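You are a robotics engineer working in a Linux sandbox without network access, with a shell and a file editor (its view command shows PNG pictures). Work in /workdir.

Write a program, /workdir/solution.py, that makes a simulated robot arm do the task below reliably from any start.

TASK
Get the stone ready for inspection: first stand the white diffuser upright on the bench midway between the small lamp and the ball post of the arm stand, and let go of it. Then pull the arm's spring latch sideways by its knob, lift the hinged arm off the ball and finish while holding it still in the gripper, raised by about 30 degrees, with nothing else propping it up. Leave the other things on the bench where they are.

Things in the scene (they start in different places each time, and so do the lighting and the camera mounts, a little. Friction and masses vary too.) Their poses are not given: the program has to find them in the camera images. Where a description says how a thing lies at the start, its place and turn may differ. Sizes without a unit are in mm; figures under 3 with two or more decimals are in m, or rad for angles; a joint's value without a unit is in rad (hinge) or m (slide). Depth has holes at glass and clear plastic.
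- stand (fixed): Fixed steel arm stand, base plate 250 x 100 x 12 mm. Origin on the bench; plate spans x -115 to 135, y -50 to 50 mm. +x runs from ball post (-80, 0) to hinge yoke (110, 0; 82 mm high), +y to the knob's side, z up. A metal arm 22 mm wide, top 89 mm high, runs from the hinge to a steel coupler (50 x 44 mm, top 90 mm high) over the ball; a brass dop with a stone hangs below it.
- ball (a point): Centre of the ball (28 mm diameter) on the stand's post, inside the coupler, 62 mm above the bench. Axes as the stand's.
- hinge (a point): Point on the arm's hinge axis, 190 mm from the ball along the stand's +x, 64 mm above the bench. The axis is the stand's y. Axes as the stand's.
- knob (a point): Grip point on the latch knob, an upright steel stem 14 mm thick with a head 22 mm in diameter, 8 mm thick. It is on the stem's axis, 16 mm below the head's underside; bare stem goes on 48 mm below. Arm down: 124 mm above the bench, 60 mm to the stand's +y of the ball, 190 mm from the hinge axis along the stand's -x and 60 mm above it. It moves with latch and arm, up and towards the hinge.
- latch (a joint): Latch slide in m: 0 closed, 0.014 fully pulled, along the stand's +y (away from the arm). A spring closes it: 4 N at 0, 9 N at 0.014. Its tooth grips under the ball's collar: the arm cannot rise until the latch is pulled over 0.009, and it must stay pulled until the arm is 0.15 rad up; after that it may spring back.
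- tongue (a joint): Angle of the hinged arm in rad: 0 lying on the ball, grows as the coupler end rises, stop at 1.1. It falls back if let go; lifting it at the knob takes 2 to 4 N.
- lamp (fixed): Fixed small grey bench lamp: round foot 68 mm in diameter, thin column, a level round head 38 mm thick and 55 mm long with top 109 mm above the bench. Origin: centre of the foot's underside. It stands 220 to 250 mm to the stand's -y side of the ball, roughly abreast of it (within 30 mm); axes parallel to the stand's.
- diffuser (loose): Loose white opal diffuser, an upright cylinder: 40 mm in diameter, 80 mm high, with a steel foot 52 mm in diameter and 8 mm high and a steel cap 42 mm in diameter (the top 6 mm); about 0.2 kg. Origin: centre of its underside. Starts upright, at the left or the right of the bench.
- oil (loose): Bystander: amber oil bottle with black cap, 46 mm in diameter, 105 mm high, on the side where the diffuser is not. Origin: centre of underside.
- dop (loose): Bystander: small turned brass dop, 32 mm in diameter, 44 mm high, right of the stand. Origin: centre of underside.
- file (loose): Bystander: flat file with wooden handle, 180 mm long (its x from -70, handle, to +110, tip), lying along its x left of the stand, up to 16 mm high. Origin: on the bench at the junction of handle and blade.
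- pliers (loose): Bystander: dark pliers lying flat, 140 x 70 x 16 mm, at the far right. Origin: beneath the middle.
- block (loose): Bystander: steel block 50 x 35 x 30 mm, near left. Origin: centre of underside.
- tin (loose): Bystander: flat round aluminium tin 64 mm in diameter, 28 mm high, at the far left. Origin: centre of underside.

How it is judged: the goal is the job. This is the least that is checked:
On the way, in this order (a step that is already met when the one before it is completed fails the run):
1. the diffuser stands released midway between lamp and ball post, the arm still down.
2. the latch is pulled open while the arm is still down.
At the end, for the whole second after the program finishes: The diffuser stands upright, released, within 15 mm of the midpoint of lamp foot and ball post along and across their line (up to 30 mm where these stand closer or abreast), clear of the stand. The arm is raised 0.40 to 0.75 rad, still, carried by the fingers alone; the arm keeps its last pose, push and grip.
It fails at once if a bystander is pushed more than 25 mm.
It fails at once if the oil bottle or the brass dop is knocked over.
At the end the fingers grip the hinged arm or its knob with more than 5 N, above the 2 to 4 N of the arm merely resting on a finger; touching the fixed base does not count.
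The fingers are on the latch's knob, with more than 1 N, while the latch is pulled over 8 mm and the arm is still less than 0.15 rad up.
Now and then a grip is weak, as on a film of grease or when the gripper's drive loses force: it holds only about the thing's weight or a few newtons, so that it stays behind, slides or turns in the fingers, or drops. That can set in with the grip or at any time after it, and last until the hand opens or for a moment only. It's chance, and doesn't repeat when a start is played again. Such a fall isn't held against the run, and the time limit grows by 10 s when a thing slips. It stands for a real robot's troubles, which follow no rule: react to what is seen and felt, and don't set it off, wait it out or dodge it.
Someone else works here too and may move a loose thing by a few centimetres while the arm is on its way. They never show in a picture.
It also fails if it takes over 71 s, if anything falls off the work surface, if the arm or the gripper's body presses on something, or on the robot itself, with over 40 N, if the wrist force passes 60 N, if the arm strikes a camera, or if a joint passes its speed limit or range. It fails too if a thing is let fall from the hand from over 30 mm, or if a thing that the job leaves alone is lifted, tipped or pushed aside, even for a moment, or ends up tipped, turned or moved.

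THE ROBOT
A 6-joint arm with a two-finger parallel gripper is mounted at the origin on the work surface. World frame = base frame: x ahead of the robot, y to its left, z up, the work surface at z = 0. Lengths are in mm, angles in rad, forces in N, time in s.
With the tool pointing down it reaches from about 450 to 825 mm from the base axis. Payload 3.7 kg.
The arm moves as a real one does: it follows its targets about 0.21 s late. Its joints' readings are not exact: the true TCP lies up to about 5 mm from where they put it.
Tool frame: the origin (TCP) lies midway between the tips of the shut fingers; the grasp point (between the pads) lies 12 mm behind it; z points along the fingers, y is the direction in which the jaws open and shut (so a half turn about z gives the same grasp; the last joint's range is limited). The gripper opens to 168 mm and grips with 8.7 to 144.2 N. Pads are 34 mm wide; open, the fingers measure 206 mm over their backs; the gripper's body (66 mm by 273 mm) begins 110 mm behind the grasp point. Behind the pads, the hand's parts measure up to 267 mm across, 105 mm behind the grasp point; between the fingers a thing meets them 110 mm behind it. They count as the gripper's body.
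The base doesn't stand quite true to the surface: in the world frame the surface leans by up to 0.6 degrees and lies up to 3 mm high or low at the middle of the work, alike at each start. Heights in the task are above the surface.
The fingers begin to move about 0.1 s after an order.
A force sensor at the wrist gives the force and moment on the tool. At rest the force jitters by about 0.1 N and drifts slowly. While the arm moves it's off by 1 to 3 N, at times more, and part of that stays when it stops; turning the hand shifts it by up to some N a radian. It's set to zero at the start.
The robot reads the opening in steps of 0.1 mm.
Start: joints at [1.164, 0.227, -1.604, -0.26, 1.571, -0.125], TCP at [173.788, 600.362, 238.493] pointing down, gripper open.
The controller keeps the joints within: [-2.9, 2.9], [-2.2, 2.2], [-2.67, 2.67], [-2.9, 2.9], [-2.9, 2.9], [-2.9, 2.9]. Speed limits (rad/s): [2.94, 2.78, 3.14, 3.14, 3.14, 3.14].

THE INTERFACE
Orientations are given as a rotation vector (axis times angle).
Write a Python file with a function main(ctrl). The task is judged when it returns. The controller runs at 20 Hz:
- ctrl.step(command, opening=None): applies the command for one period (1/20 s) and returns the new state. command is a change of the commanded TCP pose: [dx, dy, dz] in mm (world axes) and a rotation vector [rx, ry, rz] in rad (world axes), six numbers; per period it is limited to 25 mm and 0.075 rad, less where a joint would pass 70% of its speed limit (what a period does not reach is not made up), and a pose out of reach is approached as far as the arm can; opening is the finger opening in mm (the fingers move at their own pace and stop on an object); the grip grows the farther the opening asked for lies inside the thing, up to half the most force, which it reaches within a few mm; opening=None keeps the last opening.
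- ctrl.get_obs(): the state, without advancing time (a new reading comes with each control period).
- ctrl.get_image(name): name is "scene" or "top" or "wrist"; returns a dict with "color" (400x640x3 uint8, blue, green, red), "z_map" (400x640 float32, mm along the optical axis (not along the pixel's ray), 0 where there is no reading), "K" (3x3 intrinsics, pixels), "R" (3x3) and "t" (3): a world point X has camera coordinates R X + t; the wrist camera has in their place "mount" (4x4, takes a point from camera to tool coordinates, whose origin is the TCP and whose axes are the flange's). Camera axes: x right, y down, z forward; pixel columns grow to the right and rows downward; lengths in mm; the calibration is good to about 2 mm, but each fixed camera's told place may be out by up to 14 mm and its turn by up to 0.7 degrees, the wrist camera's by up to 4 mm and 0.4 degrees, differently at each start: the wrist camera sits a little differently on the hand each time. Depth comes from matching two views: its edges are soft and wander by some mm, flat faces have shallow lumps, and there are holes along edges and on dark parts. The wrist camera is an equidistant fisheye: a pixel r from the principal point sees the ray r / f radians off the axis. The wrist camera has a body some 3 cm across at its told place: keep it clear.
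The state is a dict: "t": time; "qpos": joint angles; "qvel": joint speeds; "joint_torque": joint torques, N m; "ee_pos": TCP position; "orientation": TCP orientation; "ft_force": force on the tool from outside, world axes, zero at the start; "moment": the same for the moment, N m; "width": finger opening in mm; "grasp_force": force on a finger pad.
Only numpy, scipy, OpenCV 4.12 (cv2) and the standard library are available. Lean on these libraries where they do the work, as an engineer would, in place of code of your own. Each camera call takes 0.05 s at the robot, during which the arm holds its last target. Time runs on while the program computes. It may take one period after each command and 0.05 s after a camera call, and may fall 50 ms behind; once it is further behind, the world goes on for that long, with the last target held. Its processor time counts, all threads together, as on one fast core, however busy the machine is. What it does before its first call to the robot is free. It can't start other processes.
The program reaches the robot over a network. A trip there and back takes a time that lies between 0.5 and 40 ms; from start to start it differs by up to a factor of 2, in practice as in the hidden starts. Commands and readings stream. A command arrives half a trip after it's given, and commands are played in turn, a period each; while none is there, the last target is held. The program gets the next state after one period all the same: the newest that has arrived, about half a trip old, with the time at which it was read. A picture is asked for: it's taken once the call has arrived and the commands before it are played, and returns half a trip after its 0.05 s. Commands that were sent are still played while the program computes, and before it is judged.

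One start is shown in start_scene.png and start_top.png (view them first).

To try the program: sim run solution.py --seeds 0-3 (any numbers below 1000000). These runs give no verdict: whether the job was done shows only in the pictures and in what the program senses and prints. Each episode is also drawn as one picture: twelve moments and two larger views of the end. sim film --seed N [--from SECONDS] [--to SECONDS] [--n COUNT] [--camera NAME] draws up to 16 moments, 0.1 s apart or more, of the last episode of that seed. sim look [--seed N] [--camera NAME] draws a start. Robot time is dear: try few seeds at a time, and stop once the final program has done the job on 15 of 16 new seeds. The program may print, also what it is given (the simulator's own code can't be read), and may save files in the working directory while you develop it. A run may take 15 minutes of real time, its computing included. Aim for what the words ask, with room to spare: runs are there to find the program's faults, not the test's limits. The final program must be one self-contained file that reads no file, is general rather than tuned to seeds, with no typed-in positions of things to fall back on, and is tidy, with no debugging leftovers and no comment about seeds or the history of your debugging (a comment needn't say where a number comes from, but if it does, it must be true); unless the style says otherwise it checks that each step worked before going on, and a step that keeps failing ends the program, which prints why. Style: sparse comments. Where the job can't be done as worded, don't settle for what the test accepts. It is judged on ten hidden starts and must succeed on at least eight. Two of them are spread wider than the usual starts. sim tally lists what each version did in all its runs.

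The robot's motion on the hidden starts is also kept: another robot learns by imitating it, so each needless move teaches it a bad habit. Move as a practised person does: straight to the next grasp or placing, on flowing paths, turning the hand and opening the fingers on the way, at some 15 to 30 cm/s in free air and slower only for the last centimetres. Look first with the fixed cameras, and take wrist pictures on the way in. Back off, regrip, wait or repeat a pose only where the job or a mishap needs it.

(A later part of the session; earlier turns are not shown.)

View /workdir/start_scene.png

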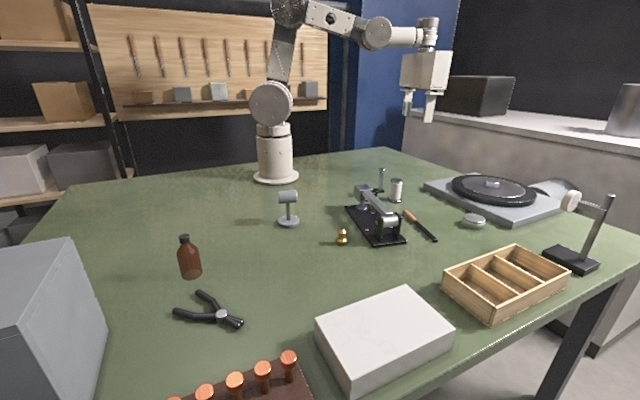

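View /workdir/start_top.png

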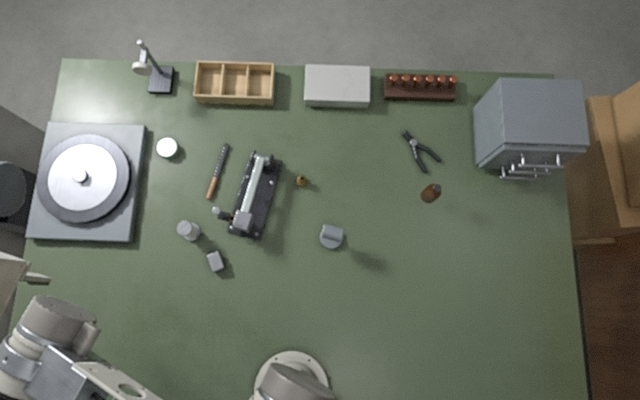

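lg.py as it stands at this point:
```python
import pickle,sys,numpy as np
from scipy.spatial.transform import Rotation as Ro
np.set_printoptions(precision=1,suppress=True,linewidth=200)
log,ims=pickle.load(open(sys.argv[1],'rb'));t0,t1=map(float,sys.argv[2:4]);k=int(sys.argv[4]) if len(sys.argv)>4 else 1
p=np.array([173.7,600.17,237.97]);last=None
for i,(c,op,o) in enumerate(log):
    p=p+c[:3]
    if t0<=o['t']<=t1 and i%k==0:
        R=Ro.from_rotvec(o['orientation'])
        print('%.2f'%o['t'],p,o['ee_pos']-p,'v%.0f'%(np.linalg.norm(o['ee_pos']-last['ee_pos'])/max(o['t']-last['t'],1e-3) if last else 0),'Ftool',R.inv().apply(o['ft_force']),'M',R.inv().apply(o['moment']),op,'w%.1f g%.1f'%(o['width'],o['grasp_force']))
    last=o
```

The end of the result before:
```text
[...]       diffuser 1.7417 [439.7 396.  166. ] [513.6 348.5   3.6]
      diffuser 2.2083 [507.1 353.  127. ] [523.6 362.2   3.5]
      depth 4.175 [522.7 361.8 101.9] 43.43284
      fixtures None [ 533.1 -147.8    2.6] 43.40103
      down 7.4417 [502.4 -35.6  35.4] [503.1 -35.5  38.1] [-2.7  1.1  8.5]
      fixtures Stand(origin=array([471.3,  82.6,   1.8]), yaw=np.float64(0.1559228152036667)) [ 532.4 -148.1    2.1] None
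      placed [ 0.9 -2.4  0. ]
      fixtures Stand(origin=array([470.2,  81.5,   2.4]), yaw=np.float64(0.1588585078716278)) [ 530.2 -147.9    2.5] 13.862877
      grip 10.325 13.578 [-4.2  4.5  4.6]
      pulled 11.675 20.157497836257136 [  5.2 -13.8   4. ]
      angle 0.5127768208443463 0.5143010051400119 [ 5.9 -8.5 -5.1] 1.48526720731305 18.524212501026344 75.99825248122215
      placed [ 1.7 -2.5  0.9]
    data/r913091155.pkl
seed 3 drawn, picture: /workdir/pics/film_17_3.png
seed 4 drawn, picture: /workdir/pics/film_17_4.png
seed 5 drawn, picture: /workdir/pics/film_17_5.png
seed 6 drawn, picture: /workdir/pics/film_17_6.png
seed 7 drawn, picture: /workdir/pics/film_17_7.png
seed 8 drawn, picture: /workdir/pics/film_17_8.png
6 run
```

```bash
cd /workdir; cat > v7.py <<'E'
import pickle,cv2,numpy as np
rows=[]
for f in ('r904674944','r904705333','r913091155'):
    log,ims=pickle.load(open(f'data/{f}.pkl','rb'))
    print([(n,round(b['t'],2),np.round(b['ee_pos']).tolist()) for n,a,b,im in ims])
    rows.append(np.hstack([ims[j][3]['color'][:320] for j in (5,6,7)]))
cv2.imwrite('pics/w.png',np.vstack(rows))
E
python3 v7.py; python3 lg.py data/r913091155.pkl 0 16 2 | cut -c1-110
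```

View /workdir/pics/w.png

```text
[('wrist', 0.06, [174.0, 600.0, 238.0]), ('top', 0.13, [174.0, 600.0, 238.0]), ('wrist', 4.2, [412.0, -384.0, 181.0]), ('wrist', 4.67, [402.0, -429.0, 124.0]), ('wrist', 6.54, [400.0, -426.0, 100.0]), ('wrist', 8.31, [419.0, -25.0, 138.0]), ('wrist', 10.68, [424.0, 19.0, 160.0]), ('wrist', 11.7, [428.0, 169.0, 130.0]), ('wrist', 15.92, [472.0, 189.0, 202.0]), ('wrist', 16.24, [472.0, 189.0, 202.0])]
[('wrist', 0.06, [174.0, 600.0, 238.0]), ('top', 0.12, [174.0, 600.0, 238.0]), ('wrist', 3.94, [525.0, -287.0, 156.0]), ('wrist', 4.4, [562.0, -372.0, 124.0]), ('wrist', 6.32, [566.0, -379.0, 100.0]), ('wrist', 7.58, [459.0, -142.0, 137.0]), ('wrist', 9.9, [465.0, -106.0, 160.0]), ('wrist', 10.92, [496.0, 42.0, 130.0]), ('wrist', 15.23, [543.0, 50.0, 202.0]), ('wrist', 15.55, [543.0, 50.0, 202.0])]
[('wrist', 0.06, [174.0, 600.0, 238.0]), ('top', 0.12, [174.0, 600.0, 238.0]), ('wrist', 1.74, [440.0, 396.0, 166.0]), ('wrist', 2.21, [507.0, 353.0, 127.0]), ('wrist', 4.17, [523.0, 362.0, 102.0]), ('wrist', 6.09, [502.0, -34.0, 140.0]), ('wrist', 8.56, [498.0, -5.0, 161.0]), ('wrist', 9.57, [462.0, 142.0, 131.0]), ('wrist', 14.04, [506.0, 163.0, 203.0]), ('wrist', 14.35, [506.0, 163.0, 204.0])]
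0.17 [175.1 599.1 237.6] [-1.3  1.1  0.4] v0 Ftool [ 0.  -0.1  0. ] M [ 0. -0.  0.] 100.0 w168.0 g0.0
0.28 [181.8 593.9 235.7] [-8.1  6.2  2.3] v1 Ftool [ 0.1 -0.6  0.3] M [0.1 0.  0. ] 100.0 w166.3 g0.0
0.38 [194.  584.6 232.4] [-18.1  14.4   5.3] v37 Ftool [ 1.  -1.5 -0.4] M [0.1 0.1 0. ] 100.0 w153.6 g0.0
0.47 [211.7 571.  227.5] [-29.3  22.7   8. ] v102 Ftool [ 1.2 -1.3 -0.4] M [ 0.2  0.1 -0. ] 100.0 w138.4 g0.0
0.57 [233.4 554.4 221.6] [-39.1  30.4  10.9] v170 Ftool [ 0.8 -2.1  0.7] M [0.2 0.1 0. ] 100.0 w122.8 g0.0
0.68 [255.1 537.7 215.6] [-43.7  34.3  12.7] v231 Ftool [ 1.  -0.1 -0.8] M [0.1 0.  0. ] 100.0 w107.2 g0.0
0.78 [276.8 521.  209.6] [-45.2  35.8  13.6] v264 Ftool [1.1 0.1 0.5] M [ 0.  0. -0.] 100.0 w100.9 g0.0
0.88 [298.5 504.4 203.7] [-45.6  36.3  14.1] v275 Ftool [1.4 0.1 1. ] M [-0.  0.  0.] 100.0 w100.2 g0.0
0.97 [320.2 487.7 197.7] [-45.7  36.5  14.2] v278 Ftool [0.  0.  0.7] M [ 0. -0.  0.] 100.0 w100.0 g0.0
1.07 [341.9 471.  191.7] [-45.8  36.6  14.3] v279 Ftool [ 0.1 -0.2 -0.6] M [-0. -0. -0.] 100.0 w100.0 g0.0
1.18 [363.6 454.4 185.8] [-45.9  36.5  14.3] v279 Ftool [ 2.5 -0.4  0.9] M [-0.  0.  0.] 100.0 w100.0 g0.0
1.27 [385.3 437.7 179.8] [-45.8  36.6  15. ] v278 Ftool [1.2 0.4 0. ] M [-0. -0.  0.] 100.0 w100.0 g0.0
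1.38 [407.  421.1 173.8] [-45.8  36.7  15.4] v279 Ftool [ 0.6  0.3 -0.4] M [-0. -0.  0.] 100.0 w100.0 g0.0
1.48 [428.7 404.4 167.9] [-45.9  36.6  15.4] v280 Ftool [-0.8  0.6 -0. ] M [-0. -0.  0.] 100.0 w100.0 g0.0
1.57 [450.3 387.8 161.7] [-45.9  36.5  15.5] v280 Ftool [ 1.5 -0.8  0.3] M [-0. -0.  0.] 100.0 w100.0 g0.0
1.68 [471.6 371.5 153.6] [-45.9  35.8  17. ] v280 Ftool [ 0.4 -1.1 -0.8] M [-0. -0.  0.] 100.0 w100.0 g0.0
1.84 [491.6 360.9 144.3] [-33.3  19.9  14.8] v229 Ftool [-0.5  0.6  0.6] M [-0.3  0.   0. ] 100.0 w100.0 g0.0
1.94 [505.1 354.  133. ] [-32.   17.1  21. ] v180 Ftool [ 0.4 -0.5 -1.3] M [-0.  -0.1  0. ] 100.0 w100.0 g0.0
2.04 [512.  349.9 120. ] [-23.1  13.8  27. ] v190 Ftool [ 0.8 -0.5 -0.7] M [-0.1  0.1  0. ] 100.0 w100.0 g0.0
2.14 [513.6 348.7 105.3] [-12.3   7.8  30.2] v180 Ftool [0.9 0.6 0.1] M [-0.1  0.1  0. ] 100.0 w100.0 g0.0
2.31 [518.8 355.7  96.5] [-7.1 -5.7 18.3] v124 Ftool [0.  0.8 0.7] M [-0.1 -0.   0. ] 100.0 w100.0 g0.0
2.41 [522.5 360.9  82.5] [ -8.4 -10.1  24.3] v80 Ftool [-0.2 -0.3  0.3] M [-0.1 -0.1  0. ] 100.0 w100.0 g0.0
2.51 [523.8 362.5  67.5] [-4.7 -7.  31.6] v113 Ftool [ 0.9 -0.1 -0.9] M [-0.  0.  0.] 100.0 w100.0 g0.0
2.61 [523.8 362.6  54.7] [-1.7 -3.  31.4] v147 Ftool [ 0.6 -0.4 -0.1] M [0.  0.1 0. ] 100.0 w100.0 g0.0
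2.71 [523.7 362.4  47. ] [-0.2 -0.7 24.5] v143 Ftool [ 0.7 -0.9  0.8] M [0.  0.1 0. ] 100.0 w100.0 g0.0
2.81 [523.6 362.3  42.4] [ 0.4  0.1 16.8] v116 Ftool [0.6 0.  1.2] M [-0.  0.  0.] 100.0 w100.0 g0.0
2.91 [523.6 362.2  39.6] [ 0.2  0.1 10.8] v77 Ftool [-0.4 -1.   1.2] M [-0.  0.  0.] 100.0 w100.0 g0.0
3.01 [523.6 362.2  38.5] [0.3 0.2 6.9] v43 Ftool [-0.3 -0.5  0.3] M [-0. -0.  0.] 100.0 w100.0 g0.0
3.11 [523.6 362.2  38.5] [0.5 0.3 3.9] v26 Ftool [-0.3 -0.2  0. ] M [-0. -0.  0.] 0.0 w100.0 g0.0
3.21 [523.6 362.2  38.5] [0.5 0.3 2.3] v13 Ftool [ 0.3 -0.8  0.1] M [-0.  0.  0.] 0.0 w92.6 g0.0
3.31 [523.6 362.2  38.5] [0.5 0.4 1.7] v4 Ftool [ 0.2 -0.7  0. ] M [-0.  0.  0.] 0.0 w78.1 g0.0
3.41 [523.6 362.2  38.5] [0.4 0.4 1.5] v3 Ftool [ 0.2 -0.6 -0.1] M [-0.  0.  0.] 0.0 w62.6 g0.0
3.51 [523.6 362.2  38.5] [0.3 0.3 1.2] v3 Ftool [ 0.  -0.7 -0. ] M [-0. -0.  0.] 0.0 w47.0 g0.0
3.61 [523.6 362.2  40.3] [ 0.4  0.3 -0.7] v1 Ftool [-1.1 -0.6 -3.1] M [ 0.  -0.3  0. ] 0.0 w39.0 g72.1
3.71 [523.6 362.2  49. ] [ 0.3  0.3 -9.5] v0 Ftool [ 1.5 -0.4 -1.7] M [-0.   0.3  0. ] 0.0 w39.0 g72.1
3.81 [523.6 362.2  64.8] [ -1.4  -0.6 -24.7] v29 Ftool [ 0.1 -0.3  4.3] M [-0. -0.  0.] 0.0 w39.0 g72.1
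3.91 [523.6 362.2  87.5] [ -2.5  -1.1 -40.4] v96 Ftool [0.5 0.2 5.1] M [-0. -0.  0.] 0.0 w39.0 g72.1
4.01 [523.5 361.3 115.5] [ -1.5   0.2 -52.6] v175 Ftool [ 0.1 -1.5  3.7] M [-0.   0.1  0. ] 0.0 w39.0 g72.1
4.11 [523.3 357.1 143.1] [ -0.8   4.8 -58.4] v232 Ftool [-0.3 -0.9  4.6] M [-0.  0.  0.] 0.0 w39.0 g72.1
4.28 [522.7 347.6 169.4] [  1.4  13.3 -41.8] v246 Ftool [ 0.8 -1.1  0.3] M [0.  0.1 0. ] 0.0 w39.0 g72.1
4.38 [521.8 330.8 191.6] [  1.3  26.  -45.9] v178 Ftool [ 0.8 -2.9  3.5] M [0.1 0.1 0. ] 0.0 w39.0 g72.1
4.47 [520.4 306.9 205.8] [  1.1  40.7 -41.1] v228 Ftool [-0.4 -2.2  2.6] M [0.2 0.1 0. ] 0.0 w39.0 g72.1
4.58 [518.9 279.6 211.1] [  2.8  53.  -25.1] v269 Ftool [ 1.5 -1.8  0.2] M [0.2 0.1 0. ] 0.0 w39.0 g72.1
4.67 [517.3 251.6 211.3] [ 4.6 59.6 -8.7] v270 Ftool [ 2.  -2.4 -1. ] M [0.1 0.1 0. ] 0.0 w39.0 g72.1
4.78 [515.7 223.7 211.3] [ 5.  61.7 -0.9] v272 Ftool [ 1.3 -1.4  1.8] M [0. 0. 0.] 0.0 w39.0 g72.1
4.88 [514.1 195.7 211.3] [ 4.8 62.1  1.4] v278 Ftool [ 1.7 -1.1  1.2] M [ 0. -0.  0.] 0.0 w39.0 g72.1
4.97 [512.5 167.8 211.3] [ 4.6 62.1  1.8] v280 Ftool [-1.3 -0.6  2. ] M [-0.  0.  0.] 0.0 w39.0 g72.1
5.08 [510.9 139.8 211.3] [ 4.3 62.1  1.9] v281 Ftool [-1.1 -1.6  3.1] M [-0.  0.  0.] 0.0 w39.0 g72.1
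5.17 [509.3 111.8 211.3] [ 4.3 62.1  1.9] v280 Ftool [-1.4  0.2  2.2] M [-0. -0.  0.] 0.0 w39.0 g72.1
5.28 [507.7  83.9 211.3] [ 4.4 62.1  2. ] v280 Ftool [-0.1 -3.   3.3] M [-0.  0.  0.] 0.0 w39.0 g72.1
5.38 [506.2  55.9 211.3] [ 4.7 62.1  2.2] v280 Ftool [-1.2 -0.2  3.8] M [-0.  0.  0.] 0.0 w39.0 g72.1
5.47 [504.6  28.1 209.2] [ 5.  62.   4.4] v280 Ftool [-0.2 -0.5  3. ] M [-0. -0.  0.] 0.0 w39.0 g72.1
5.58 [503.1   2.1 199.4] [ 4.8 60.  13.8] v280 Ftool [-1.3 -0.3  1.6] M [-0. -0.  0.] 0.0 w39.0 g72.1
5.67 [501.9 -18.3 180.5] [ 4.8 52.9 29.8] v276 Ftool [-2.1 -0.1  1.5] M [-0.1 -0.   0. ] 0.0 w39.0 g72.1
5.78 [501.2 -30.6 156.4] [ 4.9 39.7 45.3] v267 Ftool [ 0.1  0.2 -0. ] M [-0.2 -0.1  0. ] 0.0 w39.0 g72.1
5.88 [500.9 -36.1 135.5] [ 4.5 24.5 50. ] v263 Ftool [-0.9  0.1  1.1] M [-0.3 -0.   0. ] 0.0 w39.0 g72.1
5.97 [500.8 -38.4 119.1] [ 3.2 13.1 44.8] v253 Ftool [0.3 1.7 3.4] M [-0.2 -0.   0. ] 0.0 w39.0 g72.1
6.14 [501.1 -38.4 105.2] [ 0.6  3.  25.4] v198 Ftool [-0.4  0.2  4. ] M [-0.1  0.   0. ] 0.0 w39.0 g72.1
6.24 [501.9 -36.6  91.8] [-1.2 -0.5 25.9] v110 Ftool [-1.1 -1.   2.8] M [-0.1 -0.1  0. ] 0.0 w39.0 g72.1
6.34 [502.3 -35.6  77.4] [ 0.2 -1.9 31.3] v95 Ftool [ 1.  -1.6  1.2] M [-0.  0.  0.] 0.0 w39.0 g72.1
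6.44 [502.4 -35.4  62.5] [ 1.2 -1.7 34.3] v128 Ftool [-0.3 -0.6  1.4] M [-0.  0.  0.] 0.0 w39.0 g72.1
6.54 [502.4 -35.5  51.3] [ 1.5 -0.8 31.3] v146 Ftool [-0.1 -0.7  2.5] M [-0.  0.  0.] 0.0 w39.0 g72.1
6.64 [502.4 -35.5  44.5] [ 1.1 -0.3 23.6] v143 Ftool [-0.  -1.8  2.5] M [-0.  0.  0.] 0.0 w39.0 g72.1
6.74 [502.3 -35.6  40.5] [ 0.3  0.  15.6] v111 Ftool [ 0.3 -1.6  3.2] M [-0. -0.  0.] 0.0 w39.0 g72.1
6.84 [502.3 -35.6  38.1] [ 0.1  0.1 10.1] v69 Ftool [-0.7 -0.9  3.4] M [-0.  0.  0.] 0.0 w39.0 g72.1
6.94 [502.3 -35.6  37.5] [0.3 0.  6.1] v40 Ftool [-0.2 -1.2  2.2] M [-0.  0.  0.] 0.0 w39.0 g72.1
7.04 [502.3 -35.6  37.5] [ 0.4 -0.   3.3] v24 Ftool [ 0.  -1.4  2.6] M [-0.  0.  0.] 0.0 w39.0 g72.1
7.14 [502.3 -35.6  37.2] [0.5 0.1 2.3] v9 Ftool [-0.1 -1.2  2.3] M [-0.  0.  0.] 0.0 w39.0 g72.1
7.24 [502.3 -35.6  36.6] [0.6 0.  2.6] v3 Ftool [-0.2 -0.9  2.3] M [-0.  0.  0.] 0.0 w39.0 g72.1
7.34 [502.3 -35.6  36. ] [0.7 0.  2.7] v6 Ftool [-0.  -1.   2.4] M [-0.  0.  0.] 0.0 w39.0 g72.1
7.44 [502.3 -35.6  35.4] [0.7 0.  2.6] v6 Ftool [-2.5 -1.6 -8.5] M [ 0.3 -0.6  0. ] 0.0 w39.0 g72.1
7.54 [503.1 -35.5  38.1] [ 0.6 -0.1 -0. ] v5 Ftool [ -3.2  -2.  -17.3] M [ 0.5 -1.   0. ] 70.0 w39.0 g72.1
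7.64 [503.1 -35.5  38.1] [ 0.4  0.  -0.2] v6 Ftool [-0.4 -1.1  0.1] M [-0. -0.  0.] 70.0 w40.9 g0.0
7.74 [503.1 -35.5  39.8] [-0.7  0.4 -2.5] v8 Ftool [-0.4 -1.2 -0.1] M [-0. -0.  0.] 70.0 w53.4 g0.0
7.84 [503.1 -35.5  48.6] [ -0.7   0.4 -10.7] v7 Ftool [-0.2 -1.3  0.2] M [-0.  0.  0.] 70.0 w66.7 g0.0
7.94 [503.1 -35.5  64.3] [ -1.3   0.5 -24. ] v34 Ftool [-0.5 -0.6  1.8] M [-0.  0.  0.] 70.0 w69.6 g0.0
8.04 [503.1 -35.5  87.1] [ -1.6   0.6 -38.8] v97 Ftool [-0.1 -1.4  2.2] M [-0.  0.  0.] 70.0 w69.9 g0.0
8.14 [502.8 -34.4 115. ] [ -1.   -0.6 -52. ] v164 Ftool [-1.3 -1.3  1.7] M [-0.  0.  0.] 70.0 w69.9 g0.0
8.24 [500.8 -26.2 141.6] [  1.7  -8.8 -57.1] v232 Ftool [-1.2 -0.2  0.7] M [-0.1  0.   0. ] 70.0 w69.9 g0.0
8.34 [496.3  -8.1 162.1] [  6.9 -24.9 -51.3] v271 Ftool [1.  0.3 0. ] M [-0.2  0.   0. ] 70.0 w69.9 g0.0
8.44 [490.3  16.7 173.2] [ 12.1 -41.7 -36.3] v273 Ftool [ 0.   0.6 -0.5] M [-0.3  0.   0. ] 70.0 w69.9 g0.0
8.61 [483.9  45.1 177.3] [ 12.  -39.9  -9.9] v261 Ftool [ 0.3 -3.1 -3.4] M [ 0.1 -0.   0. ] 70.0 w69.9 g0.0
8.71 [478.2  72.9 177.8] [ 13.  -49.4  -2.6] v191 Ftool [ 0.  -0.  -0.7] M [-0.1 -0.   0. ] 70.0 w69.9 g0.0
8.81 [473.8  93.2 176.3] [ 12.7 -49.2   2.2] v224 Ftool [ 0.7 -1.2 -0.4] M [-0.1 -0.   0. ] 70.0 w69.9 g0.0
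8.91 [470.3 108.2 173.3] [ 11.6 -40.9   6.4] v238 Ftool [ 1.4 -1.8 -0.3] M [0.1 0.  0. ] 70.0 w69.9 g0.0
9.01 [466.9 121.8 168.2] [  9.8 -33.8  10.2] v204 Ftool [ 0.1 -1.8 -0.2] M [ 0.1 -0.   0. ] 70.0 w69.9 g0.0
9.11 [464.  133.7 159.7] [  8.8 -28.9  16.3] v165 Ftool [-0.2 -0.7 -1.5] M [ 0.1 -0.   0. ] 70.0 w69.9 g0.0
9.21 [462.2 140.9 146.9] [  7.4 -21.9  24.6] v150 Ftool [-0.5 -1.8 -0.2] M [ 0.1 -0.   0. ] 70.0 w69.9 g0.0
9.31 [461.9 141.9 133. ] [  4.8 -11.3  29.7] v149 Ftool [ 0.2 -2.4 -1.3] M [ 0.1 -0.   0. ] 70.0 w69.9 g0.0
9.41 [461.9 141.9 124.1] [ 2.6 -3.9 26.4] v143 Ftool [ 0.3 -2.   0.1] M [ 0.1 -0.   0. ] 70.0 w69.9 g0.0
9.51 [461.9 141.9 118.7] [ 1.  -1.  19.1] v126 Ftool [-0.8 -2.8  0.5] M [ 0. -0.  0.] 70.0 w69.9 g0.0
9.68 [461.3 141.3 115.9] [0.5 0.6 7.8] v61 Ftool [-0.7 -0.7  0.8] M [-0. -0.  0.] 70.0 w69.9 g0.0
9.78 [460.8 140.8 114.4] [1.2 1.1 6. ] v26 Ftool [ 0.1 -1.  -0.1] M [-0.  0.  0.] 70.0 w69.9 g0.0
9.88 [460.8 140.8 114.4] [1.  1.1 3.9] v22 Ftool [-0.1 -1.1 -0.2] M [-0.  0.  0.] 0.0 w69.9 g0.0
9.97 [460.8 140.8 114.4] [0.4 0.9 2.2] v15 Ftool [-0.3 -1.   0.3] M [-0.  0.  0.] 0.0 w62.6 g0.0
10.07 [460.8 140.8 114.4] [0.3 0.7 1.5] v6 Ftool [-0.5 -1.1  0.1] M [-0.  0.  0.] 0.0 w48.0 g0.0
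10.18 [460.8 140.8 114.4] [0.3 0.5 1.2] v3 Ftool [-0.4 -1.1 -0.1] M [-0.  0.  0.] 0.0 w32.6 g0.0
10.28 [460.8 140.8 114.4] [0.3 0.3 0.9] v2 Ftool [-0.2 -1.2 -0.2] M [-0.  0.  0.] 0.0 w16.9 g0.0
10.38 [460.5 141.4 114.4] [ 0.6 -0.2  0.9] v0 Ftool [-3.5 -4.6 -4.8] M [ 0.3 -0.9  0.3] 0.0 w13.6 g70.9
10.47 [460.  143.8 114.5] [ 1.1 -2.6  0.8] v0 Ftool [-2.9 -4.6 -4.7] M [ 0.3 -0.7  0.2] 0.0 w13.6 g71.3
10.57 [459.5 146.8 114.5] [ 1.6 -5.5  0.8] v1 Ftool [ 0.8 -0.4 -2.2] M [-0.6  0.4 -0.1] 0.0 w13.6 g72.5
10.68 [459.  149.8 114.5] [ 1.7 -7.6  0.7] v15 Ftool [ 6.3  3.4 -2.2] M [-1.6  1.9 -0.3] 0.0 w13.6 g73.1
10.78 [458.7 152.7 114.5] [ 1.7 -8.1  0.7] v26 Ftool [ 7.7  4.4 -0.8] M [-1.7  2.2 -0.3] 0.0 w13.6 g73.3
10.88 [458.5 154.5 114.4] [ 1.4 -7.2  0.8] v27 Ftool [ 7.   5.1 -1.2] M [-2.   2.  -0.3] 0.0 w13.6 g73.4
10.97 [458.4 155.4 114.4] [ 1.1 -5.7  0.7] v23 Ftool [ 4.4  5.7 -3.9] M [-2.2  1.5 -0.3] 0.0 w13.6 g73.4
11.07 [458.3 156.3 114.3] [ 1.  -4.9  0.7] v15 Ftool [ 2.8  6.8 -5.7] M [-2.4  0.9 -0.3] 0.0 w13.6 g73.4
11.18 [458.2 157.2 114.4] [ 1.  -4.6  0.7] v10 Ftool [ 1.3  6.9 -7.2] M [-2.5  0.5 -0.3] 0.0 w13.6 g73.4
11.28 [458.  158.1 114.4] [ 1.  -4.6  0.6] v9 Ftool [ 0.7  7.  -8.1] M [-2.6  0.3 -0.3] 0.0 w13.6 g73.4
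11.38 [457.8 159.  114.4] [ 1.1 -4.6  0.6] v8 Ftool [ 0.4  8.1 -8. ] M [-2.6  0.2 -0.3] 0.0 w13.6 g73.4
11.47 [457.6 159.9 114.4] [ 1.1 -4.7  0.6] v8 Ftool [ 0.6  8.  -7.4] M [-2.7  0.3 -0.3] 0.0 w13.6 g73.4
11.57 [457.4 160.7 114.4] [ 1.2 -5.3  0.5] v1 Ftool [ 1.7 11.2 -5.3] M [-3.4  0.6 -0.3] 0.0 w13.6 g73.4
11.68 [457.3 161.6 114.4] [ 1.3 -6.1  0.5] v1 Ftool [ 2.9 14.5 -3.8] M [-4.1  0.9 -0.3] 0.0 w13.6 g73.4
11.78 [457.7 160.5 115.1] [ 0.9 -4.9 -0.3] v1 Ftool [ 3.4 17.2 -2.7] M [-4.7  1.  -0.4] 0.0 w13.6 g73.4
11.88 [458.3 160.3 117.2] [ 0.3 -4.7 -2.3] v1 Ftool [ 4.1 17.8 -0.5] M [-4.8  1.3 -0.4] 0.0 w13.6 g73.5
11.97 [459.3 160.1 120.4] [-0.8 -4.6 -4.9] v9 Ftool [ 8.1 17.6  3.9] M [-4.8  2.6 -0.3] 0.0 w13.6 g76.9
12.07 [460.8 160.  124.5] [-1.8 -4.5 -7.2] v22 Ftool [ 6.3 15.7  3.9] M [-4.2  2.2 -0.3] 0.0 w13.6 g76.8
12.18 [462.6 160.1 129.6] [-2.7 -4.5 -9.4] v32 Ftool [ 3.2 14.1  1.8] M [-4.   1.6 -0.3] 0.0 w13.6 g77.0
12.28 [464.7 160.3 135.3] [ -3.7  -4.5 -11.4] v42 Ftool [-0.1 13.6  0.1] M [-3.8  0.7 -0.2] 0.0 w13.6 g77.1
12.38 [467.1 160.6 141.6] [ -4.6  -4.5 -13.1] v51 Ftool [-3.8 13.  -1.1] M [-3.7 -0.2 -0.2] 0.0 w13.6 g76.6
12.47 [469.9 161.  148.2] [ -5.5  -4.6 -14.3] v59 Ftool [-6.5 12.5 -3.2] M [-3.7 -0.9 -0.2] 0.0 w13.6 g76.6
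12.57 [473.  161.5 155.1] [ -6.3  -4.7 -15.1] v66 Ftool [-9.8 12.  -2.8] M [-3.6 -1.5 -0.2] 0.0 w13.6 g76.5
12.68 [476.4 162.  162. ] [ -7.   -4.8 -15.5] v72 Ftool [-11.5  11.4  -3.8] M [-3.6 -1.8 -0.1] 0.0 w13.6 g76.5
12.78 [480.  162.6 168.7] [ -7.5  -4.8 -15.5] v76 Ftool [-11.3  10.9  -4. ] M [-3.6 -1.8 -0.1] 0.0 w13.6 g76.4
12.88 [483.9 163.2 175.2] [ -7.9  -4.9 -15.1] v78 Ftool [-10.   11.7  -3.4] M [-3.5 -1.5 -0.1] 0.0 w13.6 g76.2
12.97 [487.8 163.8 181.3] [ -8.1  -4.9 -14.4] v78 Ftool [-8.7 11.2 -2.5] M [-3.5 -1.1 -0.1] 0.0 w13.6 g76.1
13.07 [491.7 164.4 186.9] [ -8.1  -4.8 -13.4] v76 Ftool [-7.4 11.  -2.6] M [-3.4 -0.7 -0.2] 0.0 w13.6 g76.0
13.18 [495.4 165.  191.8] [ -7.9  -4.8 -12.2] v72 Ftool [-6.3 11.4 -1.4] M [-3.4 -0.3 -0.2] 0.0 w13.6 g74.0
13.28 [498.8 165.6 196. ] [ -7.3  -4.7 -10.9] v67 Ftool [-5.5 10.5 -1.6] M [-3.4 -0.  -0.2] 0.0 w13.6 g74.0
13.38 [501.6 166.  199.4] [-6.5 -4.5 -9.4] v60 Ftool [-6.  10.3 -1.4] M [-3.3  0.1 -0.2] 0.0 w13.6 g74.0
13.47 [503.8 166.4 202. ] [-5.3 -4.3 -7.8] v51 Ftool [-5.7  9.3 -2.3] M [-3.2  0.2 -0.1] 0.0 w13.6 g77.7
13.57 [505.2 166.6 203.6] [-3.9 -4.  -6.1] v42 Ftool [-5.9  9.6 -2.6] M [-3.3  0.2 -0.1] 0.0 w13.6 g75.8
13.68 [505.7 166.7 204.3] [-2.1 -3.7 -4.3] v31 Ftool [-5.8  9.  -2.7] M [-3.3  0.2 -0.1] 0.0 w13.6 g75.9
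13.78 [505.6 166.7 204.4] [-0.6 -3.5 -2.8] v18 Ftool [-6.3  8.9 -3.2] M [-3.2  0.2 -0.1] 0.0 w13.6 g76.0
13.88 [505.5 166.7 204.5] [ 0.2 -3.3 -2. ] v10 Ftool [-2.9  9.3 -1.7] M [-3.2  1.1 -0.2] 0.0 w13.6 g76.0
13.97 [505.5 166.6 204.5] [ 0.6 -3.3 -1.3] v8 Ftool [3.  9.5 0.7] M [-3.2  2.6 -0.2] 0.0 w13.6 g75.9
14.14 [505.6 166.7 204.4] [ 0.7 -3.3 -0.8] v1 Ftool [7.7 9.5 2.8] M [-3.1  3.8 -0.3] 0.0 w13.6 g76.0
14.24 [505.7 166.7 204.3] [ 0.7 -3.3 -0.6] v0 Ftool [7.7 9.4 2.6] M [-3.1  3.8 -0.2] 0.0 w13.6 g76.0
```

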